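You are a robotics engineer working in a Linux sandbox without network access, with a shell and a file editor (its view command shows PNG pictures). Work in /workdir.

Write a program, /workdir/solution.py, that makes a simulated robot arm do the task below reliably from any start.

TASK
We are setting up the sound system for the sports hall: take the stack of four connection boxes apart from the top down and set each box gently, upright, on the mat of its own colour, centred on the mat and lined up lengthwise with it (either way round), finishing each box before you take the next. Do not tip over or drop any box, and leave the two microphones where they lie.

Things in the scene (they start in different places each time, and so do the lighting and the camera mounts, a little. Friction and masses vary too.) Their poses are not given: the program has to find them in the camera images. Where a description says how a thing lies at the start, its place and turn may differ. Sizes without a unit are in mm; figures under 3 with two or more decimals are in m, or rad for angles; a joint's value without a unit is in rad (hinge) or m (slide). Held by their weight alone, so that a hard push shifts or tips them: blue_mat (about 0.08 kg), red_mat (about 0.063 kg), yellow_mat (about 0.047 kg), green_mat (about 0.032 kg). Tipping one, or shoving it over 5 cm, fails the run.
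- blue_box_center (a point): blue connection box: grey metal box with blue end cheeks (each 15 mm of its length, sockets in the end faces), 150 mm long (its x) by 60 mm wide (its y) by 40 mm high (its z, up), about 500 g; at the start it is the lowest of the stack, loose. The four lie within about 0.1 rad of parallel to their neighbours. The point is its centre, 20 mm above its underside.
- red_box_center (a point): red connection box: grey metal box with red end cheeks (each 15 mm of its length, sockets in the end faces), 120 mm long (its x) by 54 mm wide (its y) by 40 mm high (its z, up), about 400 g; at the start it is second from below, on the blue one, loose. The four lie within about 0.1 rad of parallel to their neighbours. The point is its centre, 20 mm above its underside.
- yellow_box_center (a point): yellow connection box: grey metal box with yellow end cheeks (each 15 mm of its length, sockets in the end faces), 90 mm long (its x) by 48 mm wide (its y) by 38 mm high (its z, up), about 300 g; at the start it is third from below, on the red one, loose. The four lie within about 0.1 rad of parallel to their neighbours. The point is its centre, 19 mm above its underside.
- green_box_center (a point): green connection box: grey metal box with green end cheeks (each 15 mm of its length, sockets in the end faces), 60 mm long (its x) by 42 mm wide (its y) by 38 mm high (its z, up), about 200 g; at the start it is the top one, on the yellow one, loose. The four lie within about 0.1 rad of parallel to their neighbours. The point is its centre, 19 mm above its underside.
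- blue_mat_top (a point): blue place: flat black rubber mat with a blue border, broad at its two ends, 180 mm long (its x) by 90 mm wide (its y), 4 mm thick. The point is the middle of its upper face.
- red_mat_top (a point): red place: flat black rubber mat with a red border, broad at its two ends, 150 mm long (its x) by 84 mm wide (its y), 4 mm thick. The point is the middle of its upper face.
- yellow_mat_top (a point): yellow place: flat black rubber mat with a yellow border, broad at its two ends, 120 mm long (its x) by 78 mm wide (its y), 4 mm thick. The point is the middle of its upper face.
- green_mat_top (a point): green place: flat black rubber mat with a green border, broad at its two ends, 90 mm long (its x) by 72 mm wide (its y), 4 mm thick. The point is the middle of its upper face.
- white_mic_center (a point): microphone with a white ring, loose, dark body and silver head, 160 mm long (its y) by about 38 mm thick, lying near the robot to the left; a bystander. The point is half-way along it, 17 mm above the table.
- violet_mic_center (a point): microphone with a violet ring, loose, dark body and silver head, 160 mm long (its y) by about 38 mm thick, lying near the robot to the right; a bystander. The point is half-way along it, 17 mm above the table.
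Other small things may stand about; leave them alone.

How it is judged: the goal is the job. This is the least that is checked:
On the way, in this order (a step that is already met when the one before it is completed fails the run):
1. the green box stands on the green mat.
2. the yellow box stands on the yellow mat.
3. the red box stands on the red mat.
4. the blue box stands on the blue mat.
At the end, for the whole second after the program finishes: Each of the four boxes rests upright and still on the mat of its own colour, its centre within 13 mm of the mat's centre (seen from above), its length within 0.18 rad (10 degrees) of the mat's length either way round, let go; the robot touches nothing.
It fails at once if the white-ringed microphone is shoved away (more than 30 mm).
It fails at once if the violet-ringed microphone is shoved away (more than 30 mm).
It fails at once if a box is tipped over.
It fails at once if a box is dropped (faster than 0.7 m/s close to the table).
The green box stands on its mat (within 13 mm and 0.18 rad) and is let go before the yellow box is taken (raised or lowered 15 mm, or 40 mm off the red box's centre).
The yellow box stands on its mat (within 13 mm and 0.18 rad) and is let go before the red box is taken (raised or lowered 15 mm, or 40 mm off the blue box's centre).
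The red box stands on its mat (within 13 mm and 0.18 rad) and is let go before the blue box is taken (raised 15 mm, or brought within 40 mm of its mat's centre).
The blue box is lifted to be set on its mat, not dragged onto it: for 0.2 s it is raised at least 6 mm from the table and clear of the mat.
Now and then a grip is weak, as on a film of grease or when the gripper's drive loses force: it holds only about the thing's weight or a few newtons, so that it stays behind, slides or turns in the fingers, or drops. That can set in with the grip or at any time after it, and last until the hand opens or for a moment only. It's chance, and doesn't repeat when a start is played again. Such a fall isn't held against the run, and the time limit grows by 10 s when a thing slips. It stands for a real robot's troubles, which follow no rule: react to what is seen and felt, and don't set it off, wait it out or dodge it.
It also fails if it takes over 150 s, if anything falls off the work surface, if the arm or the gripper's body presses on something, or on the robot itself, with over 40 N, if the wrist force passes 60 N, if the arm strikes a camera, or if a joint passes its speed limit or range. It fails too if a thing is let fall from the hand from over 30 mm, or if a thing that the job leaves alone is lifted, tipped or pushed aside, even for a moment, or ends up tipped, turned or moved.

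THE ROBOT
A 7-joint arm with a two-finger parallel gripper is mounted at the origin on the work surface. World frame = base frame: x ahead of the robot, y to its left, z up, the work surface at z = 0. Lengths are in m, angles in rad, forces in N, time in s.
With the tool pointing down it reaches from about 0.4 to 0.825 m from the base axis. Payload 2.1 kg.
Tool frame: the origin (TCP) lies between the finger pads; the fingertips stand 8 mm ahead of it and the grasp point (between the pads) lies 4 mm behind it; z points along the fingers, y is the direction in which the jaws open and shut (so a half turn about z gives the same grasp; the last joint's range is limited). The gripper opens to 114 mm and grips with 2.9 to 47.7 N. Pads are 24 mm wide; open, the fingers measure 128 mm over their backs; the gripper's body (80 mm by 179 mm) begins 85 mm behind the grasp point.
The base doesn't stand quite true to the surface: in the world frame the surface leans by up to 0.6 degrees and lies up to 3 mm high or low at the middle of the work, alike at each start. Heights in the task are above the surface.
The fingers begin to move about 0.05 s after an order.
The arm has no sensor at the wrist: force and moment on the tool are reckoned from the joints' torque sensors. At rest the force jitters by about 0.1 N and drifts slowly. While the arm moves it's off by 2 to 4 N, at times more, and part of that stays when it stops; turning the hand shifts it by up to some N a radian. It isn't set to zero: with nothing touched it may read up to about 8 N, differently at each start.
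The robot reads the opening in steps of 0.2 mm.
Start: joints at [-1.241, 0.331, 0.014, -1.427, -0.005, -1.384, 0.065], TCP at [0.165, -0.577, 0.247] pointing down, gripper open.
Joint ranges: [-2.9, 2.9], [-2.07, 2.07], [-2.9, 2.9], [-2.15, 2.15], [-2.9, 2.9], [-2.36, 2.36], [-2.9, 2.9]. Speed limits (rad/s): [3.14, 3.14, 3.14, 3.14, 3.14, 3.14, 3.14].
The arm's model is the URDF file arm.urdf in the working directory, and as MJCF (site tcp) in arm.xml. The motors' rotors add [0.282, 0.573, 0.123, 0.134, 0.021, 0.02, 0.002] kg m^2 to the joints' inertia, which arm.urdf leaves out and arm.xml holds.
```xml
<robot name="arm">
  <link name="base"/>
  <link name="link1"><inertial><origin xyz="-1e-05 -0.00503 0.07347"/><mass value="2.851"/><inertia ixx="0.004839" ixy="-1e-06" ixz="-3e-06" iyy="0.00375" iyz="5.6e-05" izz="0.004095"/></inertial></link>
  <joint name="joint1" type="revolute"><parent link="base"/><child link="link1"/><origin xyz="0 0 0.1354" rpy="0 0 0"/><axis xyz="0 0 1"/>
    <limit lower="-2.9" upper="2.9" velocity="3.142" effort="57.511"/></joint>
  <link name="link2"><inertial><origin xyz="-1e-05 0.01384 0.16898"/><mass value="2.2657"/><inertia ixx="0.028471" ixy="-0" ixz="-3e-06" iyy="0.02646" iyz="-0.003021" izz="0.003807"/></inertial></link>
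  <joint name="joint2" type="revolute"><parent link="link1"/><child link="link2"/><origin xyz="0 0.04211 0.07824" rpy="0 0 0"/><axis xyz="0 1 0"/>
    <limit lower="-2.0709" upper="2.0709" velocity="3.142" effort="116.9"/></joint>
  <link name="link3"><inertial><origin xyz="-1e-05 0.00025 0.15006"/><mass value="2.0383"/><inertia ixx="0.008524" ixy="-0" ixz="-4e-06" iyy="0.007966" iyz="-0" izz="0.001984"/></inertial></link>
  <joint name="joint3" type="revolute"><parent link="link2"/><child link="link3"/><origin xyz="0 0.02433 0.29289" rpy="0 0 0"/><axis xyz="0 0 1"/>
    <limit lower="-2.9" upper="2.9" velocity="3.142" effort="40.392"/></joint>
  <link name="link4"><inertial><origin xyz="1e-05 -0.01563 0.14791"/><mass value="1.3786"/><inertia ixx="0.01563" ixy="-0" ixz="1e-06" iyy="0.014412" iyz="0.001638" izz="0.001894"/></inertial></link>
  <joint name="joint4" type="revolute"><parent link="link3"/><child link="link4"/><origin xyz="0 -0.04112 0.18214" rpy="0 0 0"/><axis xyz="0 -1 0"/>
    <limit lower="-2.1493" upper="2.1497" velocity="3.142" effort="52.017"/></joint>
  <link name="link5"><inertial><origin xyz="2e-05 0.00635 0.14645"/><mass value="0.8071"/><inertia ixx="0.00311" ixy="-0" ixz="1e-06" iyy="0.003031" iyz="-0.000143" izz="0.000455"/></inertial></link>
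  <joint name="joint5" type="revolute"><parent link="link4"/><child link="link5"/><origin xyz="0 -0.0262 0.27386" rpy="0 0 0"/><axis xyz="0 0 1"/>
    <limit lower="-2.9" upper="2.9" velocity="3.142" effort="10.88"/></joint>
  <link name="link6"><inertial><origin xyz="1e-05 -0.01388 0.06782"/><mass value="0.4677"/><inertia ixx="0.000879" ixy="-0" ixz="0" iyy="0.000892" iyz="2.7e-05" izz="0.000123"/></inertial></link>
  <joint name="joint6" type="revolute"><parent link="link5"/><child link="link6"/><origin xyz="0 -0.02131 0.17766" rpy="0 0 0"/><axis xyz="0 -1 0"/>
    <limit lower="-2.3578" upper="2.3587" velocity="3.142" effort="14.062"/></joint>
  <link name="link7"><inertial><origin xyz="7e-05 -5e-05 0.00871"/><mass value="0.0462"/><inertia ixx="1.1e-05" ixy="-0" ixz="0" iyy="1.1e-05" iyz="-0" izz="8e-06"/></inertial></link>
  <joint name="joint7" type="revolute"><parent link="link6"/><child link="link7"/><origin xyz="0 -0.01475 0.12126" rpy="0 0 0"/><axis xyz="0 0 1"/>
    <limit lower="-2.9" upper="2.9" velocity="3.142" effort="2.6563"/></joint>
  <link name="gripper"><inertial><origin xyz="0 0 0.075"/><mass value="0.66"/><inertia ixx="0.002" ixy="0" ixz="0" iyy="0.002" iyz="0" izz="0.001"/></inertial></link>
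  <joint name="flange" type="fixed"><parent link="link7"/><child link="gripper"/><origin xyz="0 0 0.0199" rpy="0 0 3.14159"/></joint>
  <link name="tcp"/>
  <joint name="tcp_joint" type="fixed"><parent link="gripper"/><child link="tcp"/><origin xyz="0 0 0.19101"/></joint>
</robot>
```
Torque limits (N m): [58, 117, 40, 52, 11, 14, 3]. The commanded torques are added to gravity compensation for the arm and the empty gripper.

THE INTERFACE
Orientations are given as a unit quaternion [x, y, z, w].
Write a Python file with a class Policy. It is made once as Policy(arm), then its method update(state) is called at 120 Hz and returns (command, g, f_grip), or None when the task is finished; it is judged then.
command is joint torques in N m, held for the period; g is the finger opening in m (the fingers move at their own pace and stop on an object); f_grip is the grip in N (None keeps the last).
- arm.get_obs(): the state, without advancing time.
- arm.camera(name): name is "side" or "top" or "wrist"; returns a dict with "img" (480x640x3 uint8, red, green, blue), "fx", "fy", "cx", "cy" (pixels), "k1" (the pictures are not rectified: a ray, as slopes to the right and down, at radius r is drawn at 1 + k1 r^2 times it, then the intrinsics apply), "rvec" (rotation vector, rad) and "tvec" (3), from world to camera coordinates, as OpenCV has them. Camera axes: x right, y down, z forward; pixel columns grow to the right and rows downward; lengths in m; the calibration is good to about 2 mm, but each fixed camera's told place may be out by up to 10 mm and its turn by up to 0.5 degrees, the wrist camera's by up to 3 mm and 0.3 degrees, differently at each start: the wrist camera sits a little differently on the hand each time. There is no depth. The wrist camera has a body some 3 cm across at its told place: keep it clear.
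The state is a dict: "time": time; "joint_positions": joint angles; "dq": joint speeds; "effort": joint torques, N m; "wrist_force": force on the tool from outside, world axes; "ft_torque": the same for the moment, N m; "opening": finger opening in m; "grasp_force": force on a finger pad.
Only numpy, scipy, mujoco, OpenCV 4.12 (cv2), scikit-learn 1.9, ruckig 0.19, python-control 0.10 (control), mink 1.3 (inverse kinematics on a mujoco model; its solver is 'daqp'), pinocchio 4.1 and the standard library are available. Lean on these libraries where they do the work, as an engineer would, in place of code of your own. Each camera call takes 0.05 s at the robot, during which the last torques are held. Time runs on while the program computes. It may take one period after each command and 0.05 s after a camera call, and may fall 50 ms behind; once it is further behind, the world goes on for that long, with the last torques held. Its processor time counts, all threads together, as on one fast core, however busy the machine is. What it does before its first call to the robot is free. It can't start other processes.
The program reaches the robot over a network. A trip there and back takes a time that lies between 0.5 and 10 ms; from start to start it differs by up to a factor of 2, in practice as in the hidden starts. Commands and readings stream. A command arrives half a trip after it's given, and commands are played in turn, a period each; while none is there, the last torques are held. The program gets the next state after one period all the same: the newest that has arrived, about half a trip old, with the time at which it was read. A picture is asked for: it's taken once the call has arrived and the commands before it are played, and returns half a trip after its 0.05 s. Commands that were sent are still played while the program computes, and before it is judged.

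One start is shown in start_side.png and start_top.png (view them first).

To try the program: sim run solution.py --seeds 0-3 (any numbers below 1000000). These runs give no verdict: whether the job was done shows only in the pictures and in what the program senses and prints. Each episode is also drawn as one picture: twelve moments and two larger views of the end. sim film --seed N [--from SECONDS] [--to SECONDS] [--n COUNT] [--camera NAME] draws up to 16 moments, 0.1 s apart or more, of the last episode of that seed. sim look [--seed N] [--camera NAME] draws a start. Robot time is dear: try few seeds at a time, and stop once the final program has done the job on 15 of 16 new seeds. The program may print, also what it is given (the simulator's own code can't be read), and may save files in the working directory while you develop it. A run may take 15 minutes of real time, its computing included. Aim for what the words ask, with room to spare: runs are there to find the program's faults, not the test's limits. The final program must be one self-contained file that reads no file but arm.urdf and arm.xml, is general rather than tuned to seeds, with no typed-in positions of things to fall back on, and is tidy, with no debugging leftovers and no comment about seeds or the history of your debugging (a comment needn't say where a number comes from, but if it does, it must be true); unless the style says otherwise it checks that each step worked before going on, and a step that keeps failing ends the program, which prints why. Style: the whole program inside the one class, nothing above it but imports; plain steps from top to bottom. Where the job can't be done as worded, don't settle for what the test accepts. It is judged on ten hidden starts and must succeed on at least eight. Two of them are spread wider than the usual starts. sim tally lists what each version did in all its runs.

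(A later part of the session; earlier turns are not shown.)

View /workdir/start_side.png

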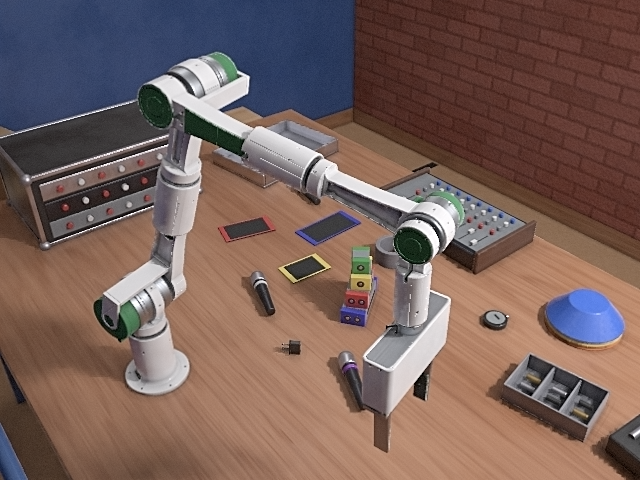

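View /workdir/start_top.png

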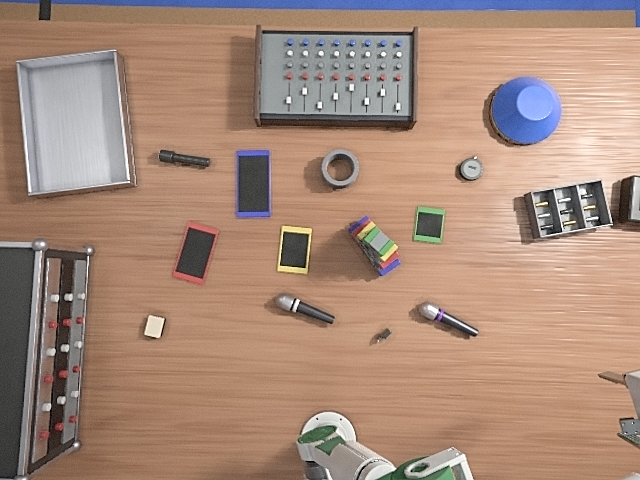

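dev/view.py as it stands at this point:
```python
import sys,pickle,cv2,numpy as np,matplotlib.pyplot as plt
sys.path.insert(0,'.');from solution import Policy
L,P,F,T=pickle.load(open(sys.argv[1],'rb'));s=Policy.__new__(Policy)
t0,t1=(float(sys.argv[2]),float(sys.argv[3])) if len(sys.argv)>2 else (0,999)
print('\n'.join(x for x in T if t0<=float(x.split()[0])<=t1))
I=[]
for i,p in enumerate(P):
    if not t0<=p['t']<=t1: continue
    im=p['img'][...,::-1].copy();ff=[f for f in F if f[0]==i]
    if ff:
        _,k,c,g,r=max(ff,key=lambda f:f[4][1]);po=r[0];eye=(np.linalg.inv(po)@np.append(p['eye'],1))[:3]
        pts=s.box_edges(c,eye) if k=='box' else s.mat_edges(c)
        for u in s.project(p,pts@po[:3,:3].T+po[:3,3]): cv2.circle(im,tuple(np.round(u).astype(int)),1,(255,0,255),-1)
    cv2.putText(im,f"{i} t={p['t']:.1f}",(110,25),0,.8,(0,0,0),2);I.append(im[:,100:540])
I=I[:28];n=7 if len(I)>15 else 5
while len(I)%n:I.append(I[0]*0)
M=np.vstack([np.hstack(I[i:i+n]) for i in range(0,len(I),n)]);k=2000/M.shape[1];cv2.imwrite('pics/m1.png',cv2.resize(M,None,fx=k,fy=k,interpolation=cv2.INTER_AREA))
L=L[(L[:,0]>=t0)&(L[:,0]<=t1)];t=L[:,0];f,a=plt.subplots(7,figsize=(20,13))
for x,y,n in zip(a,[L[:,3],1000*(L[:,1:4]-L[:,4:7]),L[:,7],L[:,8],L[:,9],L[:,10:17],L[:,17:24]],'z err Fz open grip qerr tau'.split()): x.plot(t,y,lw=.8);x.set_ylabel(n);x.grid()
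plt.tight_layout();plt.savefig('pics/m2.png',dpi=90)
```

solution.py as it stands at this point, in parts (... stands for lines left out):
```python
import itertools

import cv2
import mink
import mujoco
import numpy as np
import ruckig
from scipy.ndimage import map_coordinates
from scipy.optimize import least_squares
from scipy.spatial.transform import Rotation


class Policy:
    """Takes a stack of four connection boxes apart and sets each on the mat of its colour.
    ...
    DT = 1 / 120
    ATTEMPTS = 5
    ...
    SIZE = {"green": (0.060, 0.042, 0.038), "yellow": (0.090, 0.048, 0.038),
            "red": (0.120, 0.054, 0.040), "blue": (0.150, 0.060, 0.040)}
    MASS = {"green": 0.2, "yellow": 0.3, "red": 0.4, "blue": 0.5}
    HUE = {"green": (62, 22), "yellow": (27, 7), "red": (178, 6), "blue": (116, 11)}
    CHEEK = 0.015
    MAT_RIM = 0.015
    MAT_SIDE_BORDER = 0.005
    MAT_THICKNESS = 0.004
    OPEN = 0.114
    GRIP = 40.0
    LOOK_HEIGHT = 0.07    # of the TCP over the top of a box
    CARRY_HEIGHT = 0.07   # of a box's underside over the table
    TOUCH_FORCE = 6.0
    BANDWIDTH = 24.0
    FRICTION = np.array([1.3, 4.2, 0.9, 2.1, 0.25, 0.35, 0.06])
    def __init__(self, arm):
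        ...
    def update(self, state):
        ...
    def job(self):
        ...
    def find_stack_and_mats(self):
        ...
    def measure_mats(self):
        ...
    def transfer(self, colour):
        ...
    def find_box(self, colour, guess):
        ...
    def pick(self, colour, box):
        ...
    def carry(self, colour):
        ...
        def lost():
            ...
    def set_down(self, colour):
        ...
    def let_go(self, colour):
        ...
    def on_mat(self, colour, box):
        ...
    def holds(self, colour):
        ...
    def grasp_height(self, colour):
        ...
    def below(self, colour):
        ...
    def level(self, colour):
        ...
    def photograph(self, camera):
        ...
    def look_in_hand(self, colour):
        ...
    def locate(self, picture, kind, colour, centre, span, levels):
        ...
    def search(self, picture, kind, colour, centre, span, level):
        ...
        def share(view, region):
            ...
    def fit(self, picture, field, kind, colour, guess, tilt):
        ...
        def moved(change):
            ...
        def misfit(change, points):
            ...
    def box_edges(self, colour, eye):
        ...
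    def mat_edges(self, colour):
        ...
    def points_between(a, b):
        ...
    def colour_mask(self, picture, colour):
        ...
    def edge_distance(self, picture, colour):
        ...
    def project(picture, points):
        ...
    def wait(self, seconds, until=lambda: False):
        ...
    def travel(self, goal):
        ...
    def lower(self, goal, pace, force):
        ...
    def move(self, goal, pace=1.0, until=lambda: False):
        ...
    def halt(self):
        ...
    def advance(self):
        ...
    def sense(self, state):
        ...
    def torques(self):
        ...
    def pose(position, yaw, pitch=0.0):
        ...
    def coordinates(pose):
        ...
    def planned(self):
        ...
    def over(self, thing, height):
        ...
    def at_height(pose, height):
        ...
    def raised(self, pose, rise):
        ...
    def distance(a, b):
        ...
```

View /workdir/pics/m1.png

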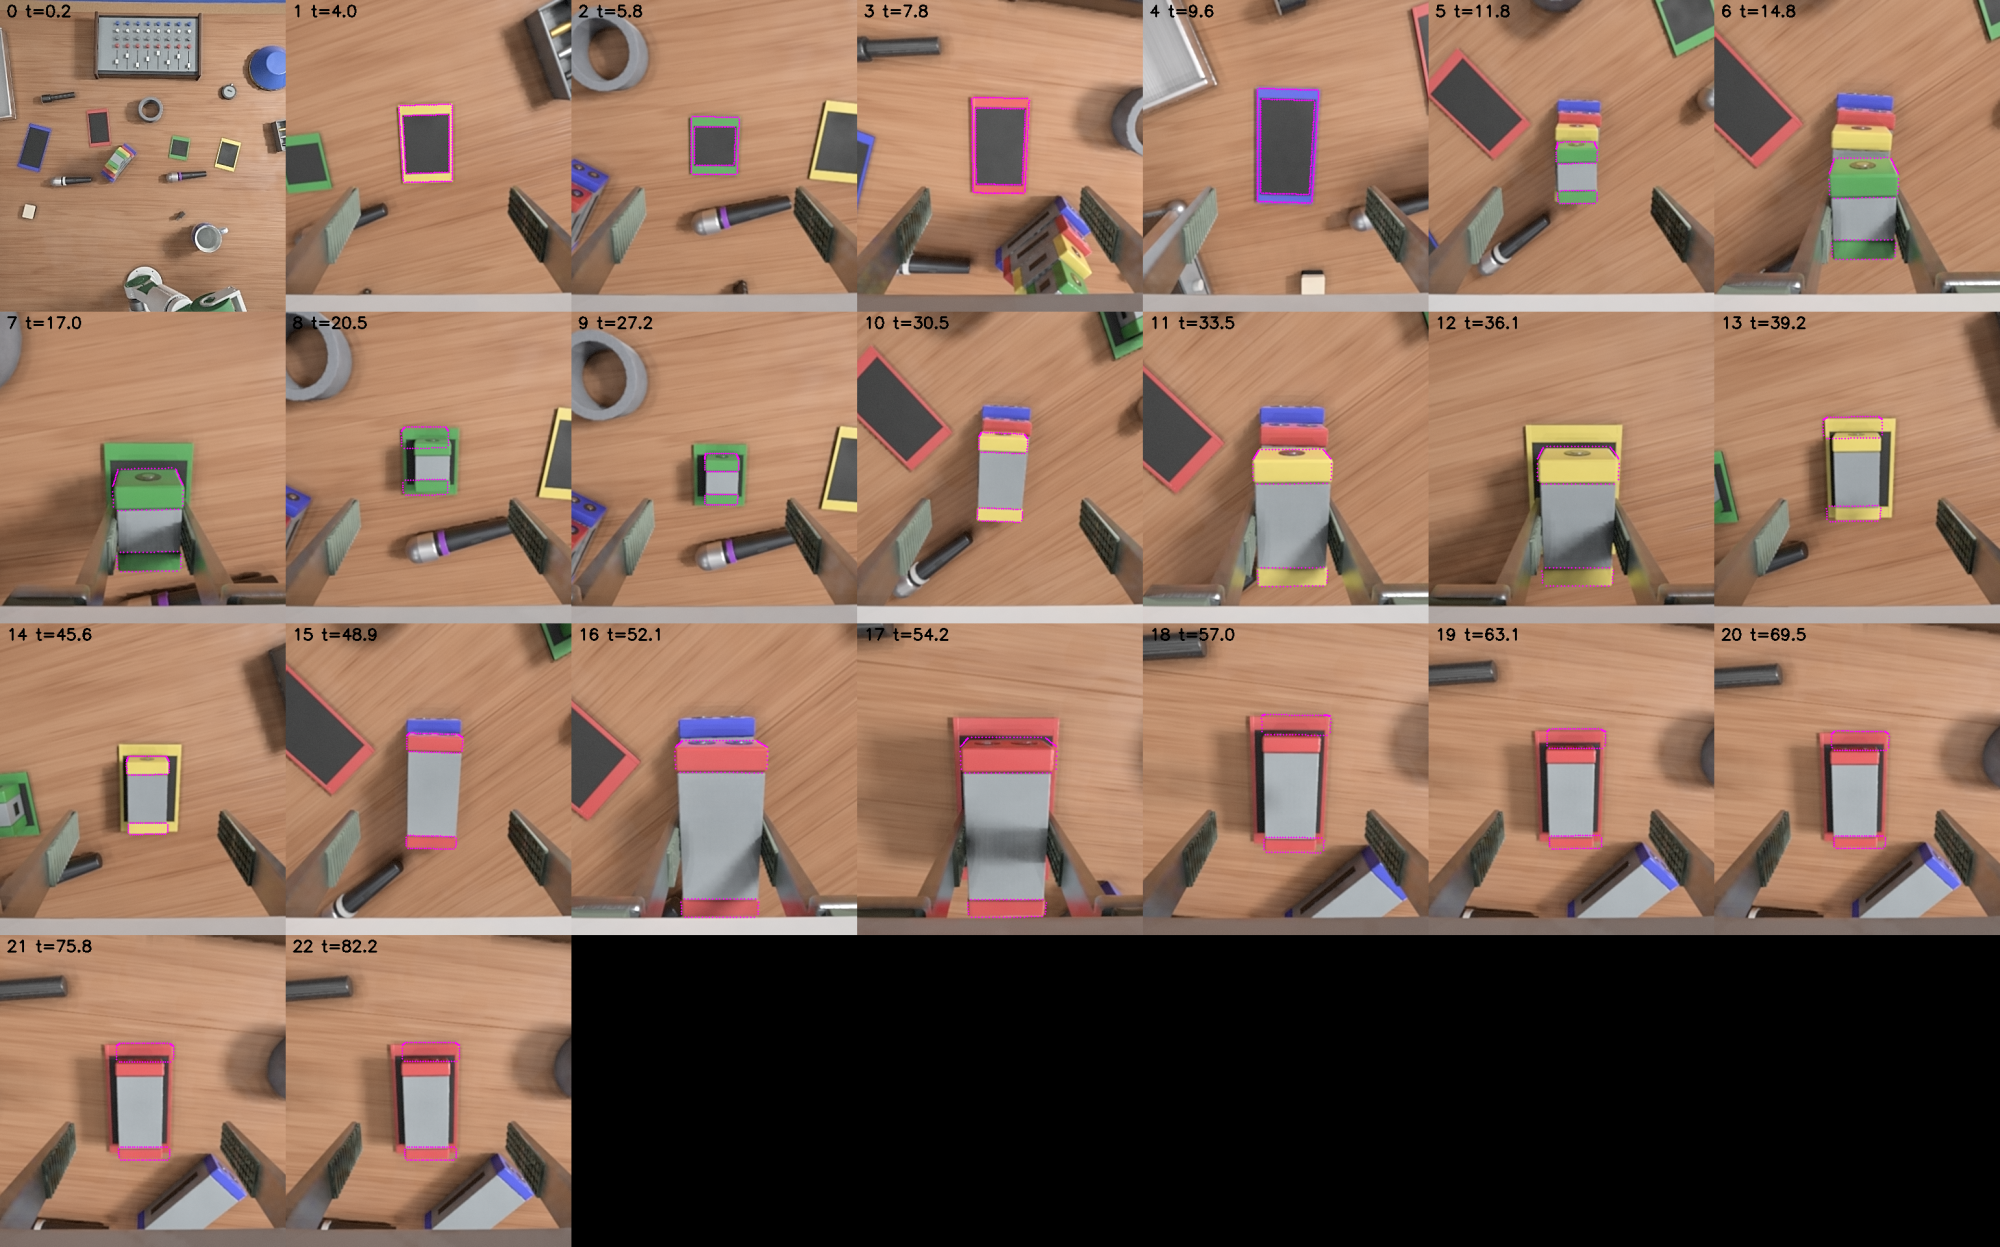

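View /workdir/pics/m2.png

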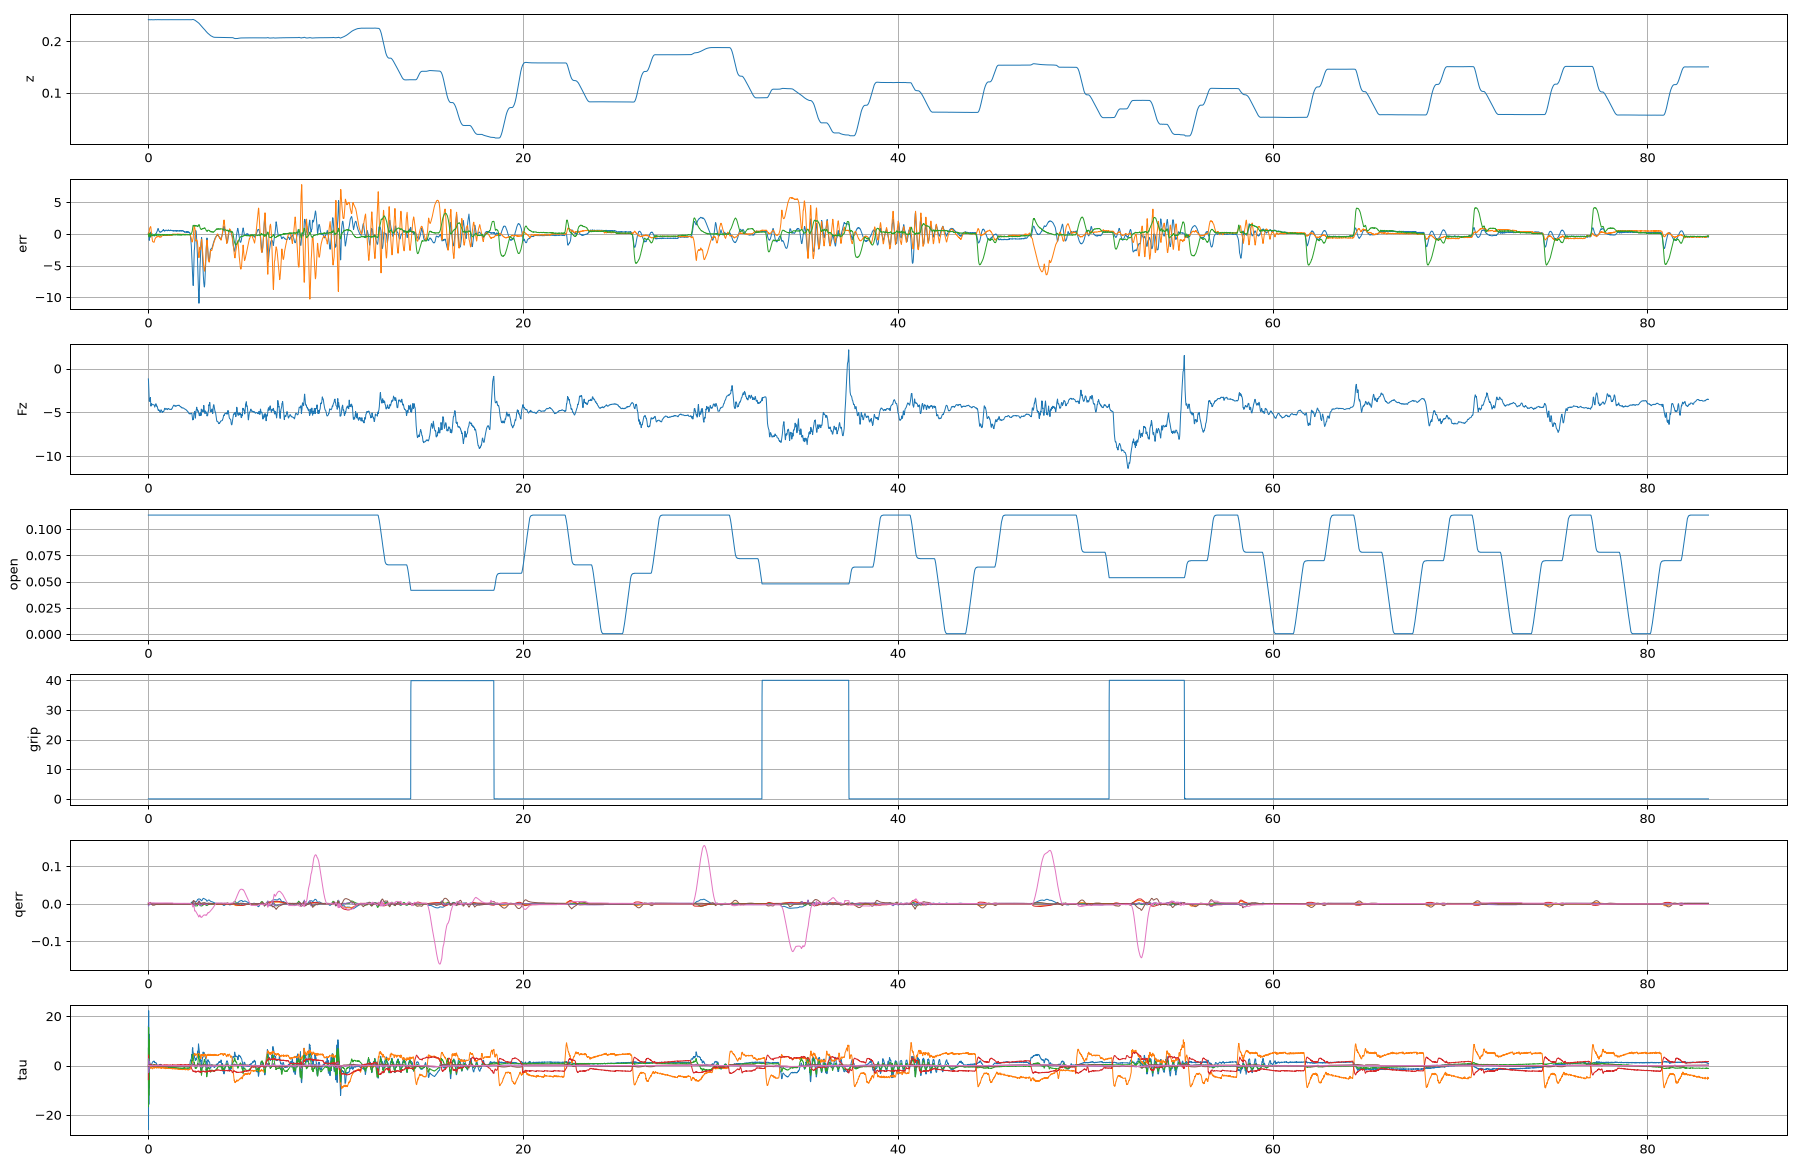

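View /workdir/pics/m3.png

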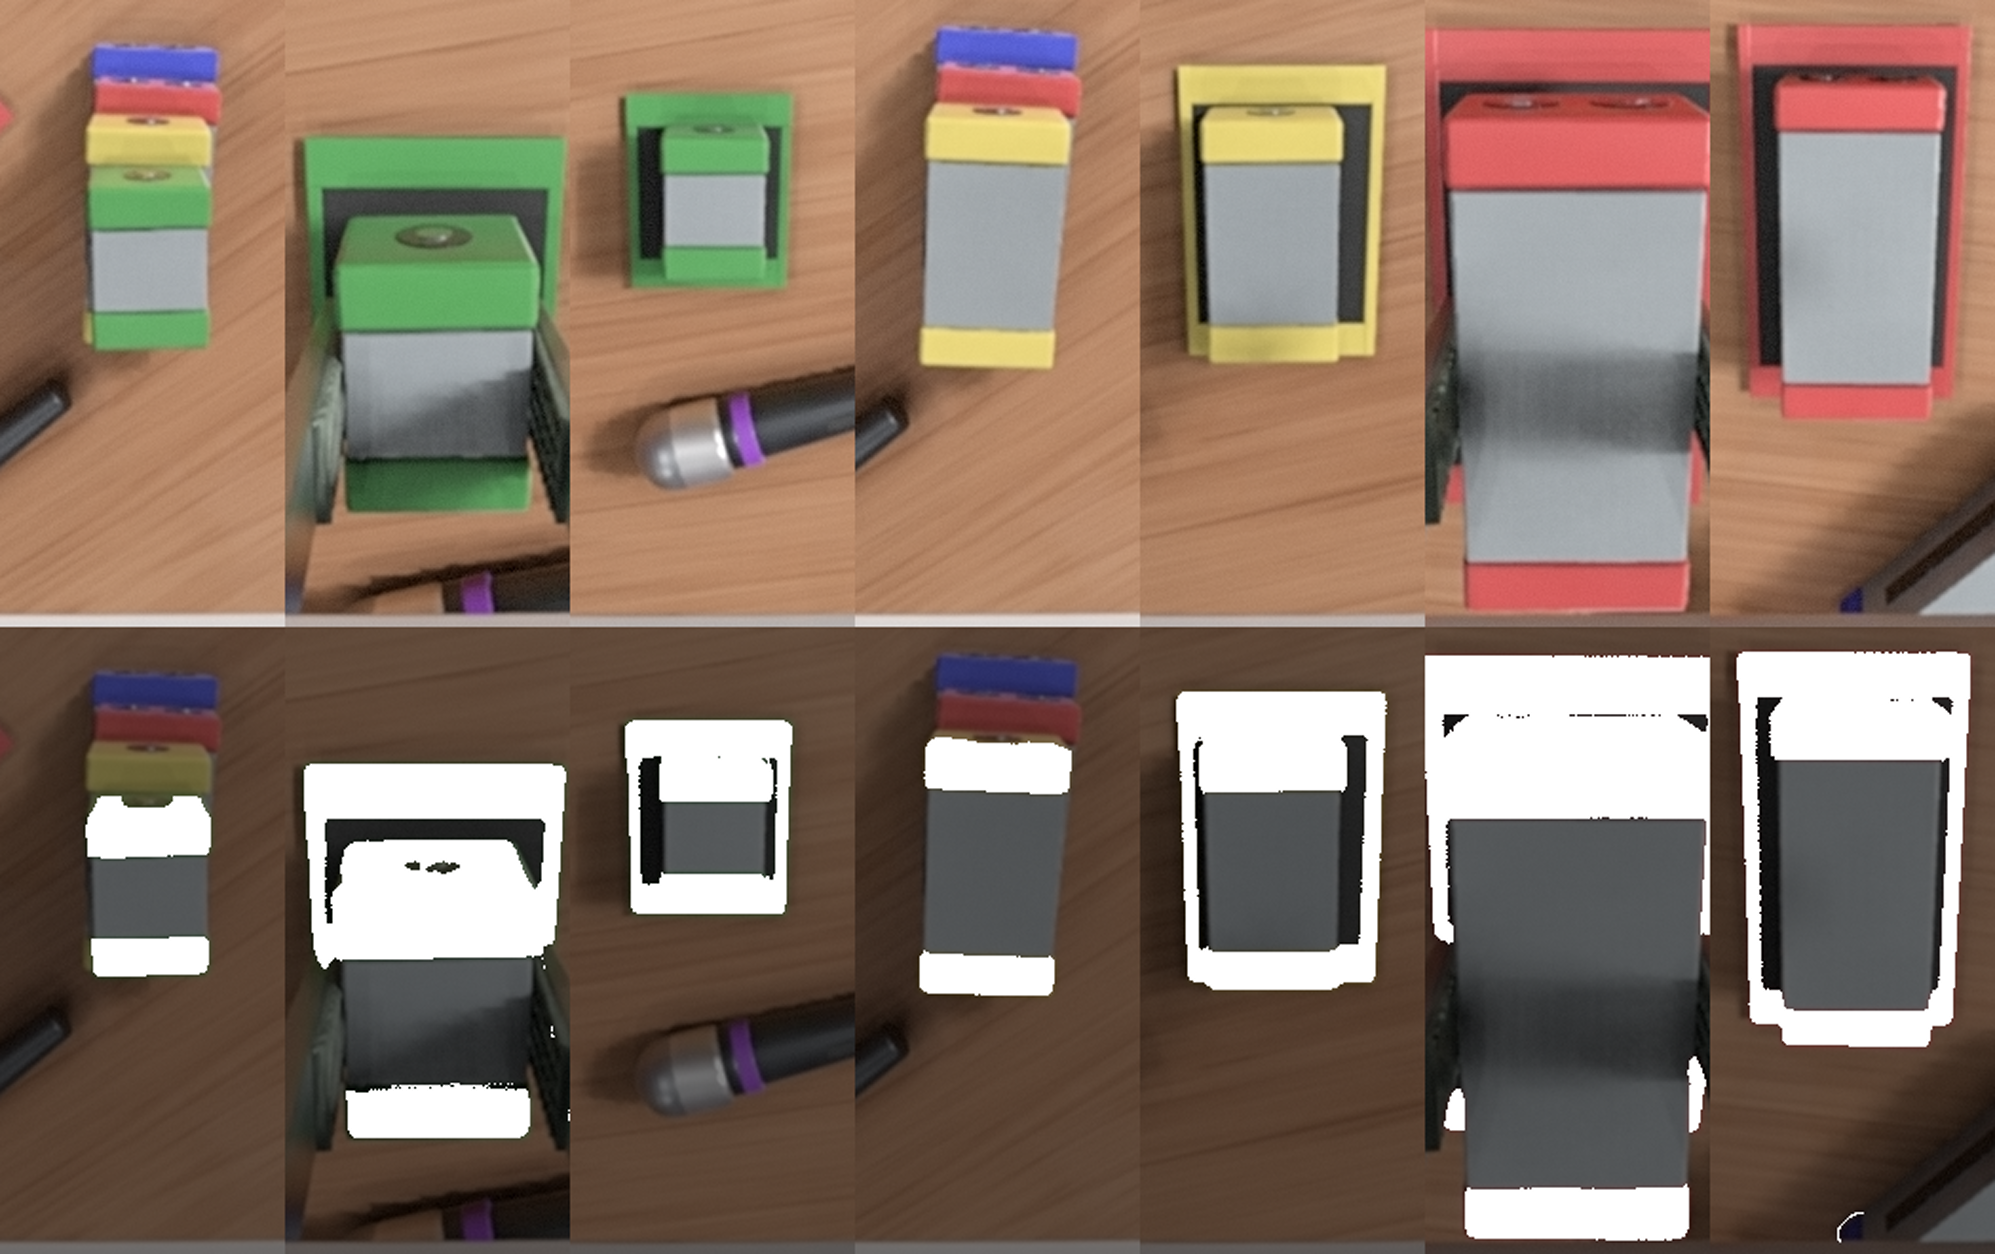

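```bash
cd /workdir; cat > dev/id.py <<'E'
import pickle,numpy as np,mujoco,matplotlib.pyplot as plt,sys
from scipy.signal import savgol_filter as sg, lfilter
L=pickle.load(open(sys.argv[1],'rb'))[0];L=L[np.r_[True,np.diff(L[:,0])>0]]
print(np.unique(np.round(np.diff(L[:,0]),3),return_counts=True))
t=np.arange(0.3,L[-1,0],1/120);q=np.array([np.interp(t,L[:,0],L[:,24+j]) for j in range(7)]).T
u=L[np.searchsorted(L[:,0],t+1e-4)-1,17:24]
sm=lambda x:__import__('scipy.ndimage').ndimage.gaussian_filter1d(x,2,axis=0)
v=np.gradient(q,axis=0)*120;a=sm(np.gradient(v,axis=0)*120)
m=mujoco.MjModel.from_xml_path('arm.xml');d=mujoco.MjData(m);Ma=a*0;G=a*0
for i in range(len(t)):
    d.qpos[:]=q[i];mujoco.mj_forward(m,d);r=np.zeros(7);mujoco.mj_mulM(m,d,r,a[i].copy());Ma[i]=r;G[i]=d.qfrc_bias
f,ax=plt.subplots(7,2,figsize=(20,14));w=(t>10)&(t<15)
for j in range(7):
    best=[]
    for dl in range(0,7):
      for tc in (1e-4,.01,.02,.03,.05):
        k=1-np.exp(-1/120/tc);uu=sm(lfilter([k],[1,k-1],np.roll(u[:,j],dl)));ok=abs(sm(v[:,j]))>.02
        A=np.c_[Ma[:,j],sm(np.tanh(v[:,j]/.005)),sm(v[:,j]),t*0+1][ok];c=np.linalg.lstsq(A,uu[ok],rcond=None)[0];best.append((round(np.std(A@c-uu[ok])/np.std(uu[ok]),3),dl,tc,np.round(c,2).tolist()))
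    print(j+1,sorted(best)[:2])
    ax[j,0].plot(t[w],v[w,j]);ax[j,1].plot(t[w],u[w,j],t[w],Ma[w,j])
plt.tight_layout();plt.savefig('pics/m2.png',dpi=90)
E
python3 dev/id.py dev/first.pkl
```

View /workdir/pics/m2.png

```text
(array([0.008, 0.058, 0.067, 0.075]), array([9340,   71,   17,    2]))
1 [(np.float64(0.282), 0, 0.02, [1.0, 0.92, 2.39, 0.05]), (np.float64(0.282), 1, 0.01, [1.04, 0.95, 2.33, 0.04])]
2 [(np.float64(0.136), 0, 0.0001, [1.06, 4.62, -0.63, -0.38]), (np.float64(0.137), 0, 0.01, [1.05, 4.63, -0.43, -0.39])]
3 [(np.float64(0.321), 1, 0.0001, [1.27, 0.59, -3.11, -0.07]), (np.float64(0.323), 0, 0.0001, [1.28, 0.53, -6.89, -0.06])]
4 [(np.float64(0.157), 1, 0.01, [1.08, 2.13, 2.08, 0.16]), (np.float64(0.157), 2, 0.0001, [1.08, 2.13, 2.08, 0.16])]
5 [(np.float64(0.437), 1, 0.0001, [1.11, 0.23, -0.27, -0.01]), (np.float64(0.449), 2, 0.0001, [1.06, 0.23, 0.51, -0.01])]
6 [(np.float64(0.236), 2, 0.02, [0.86, 0.21, 0.98, -0.01]), (np.float64(0.237), 1, 0.03, [0.83, 0.21, 1.0, -0.01])]
7 [(np.float64(0.146), 5, 0.0001, [-0.17, 0.04, 0.26, 0.0]), (np.float64(0.147), 4, 0.0001, [0.21, 0.04, 0.26, 0.0])]
```

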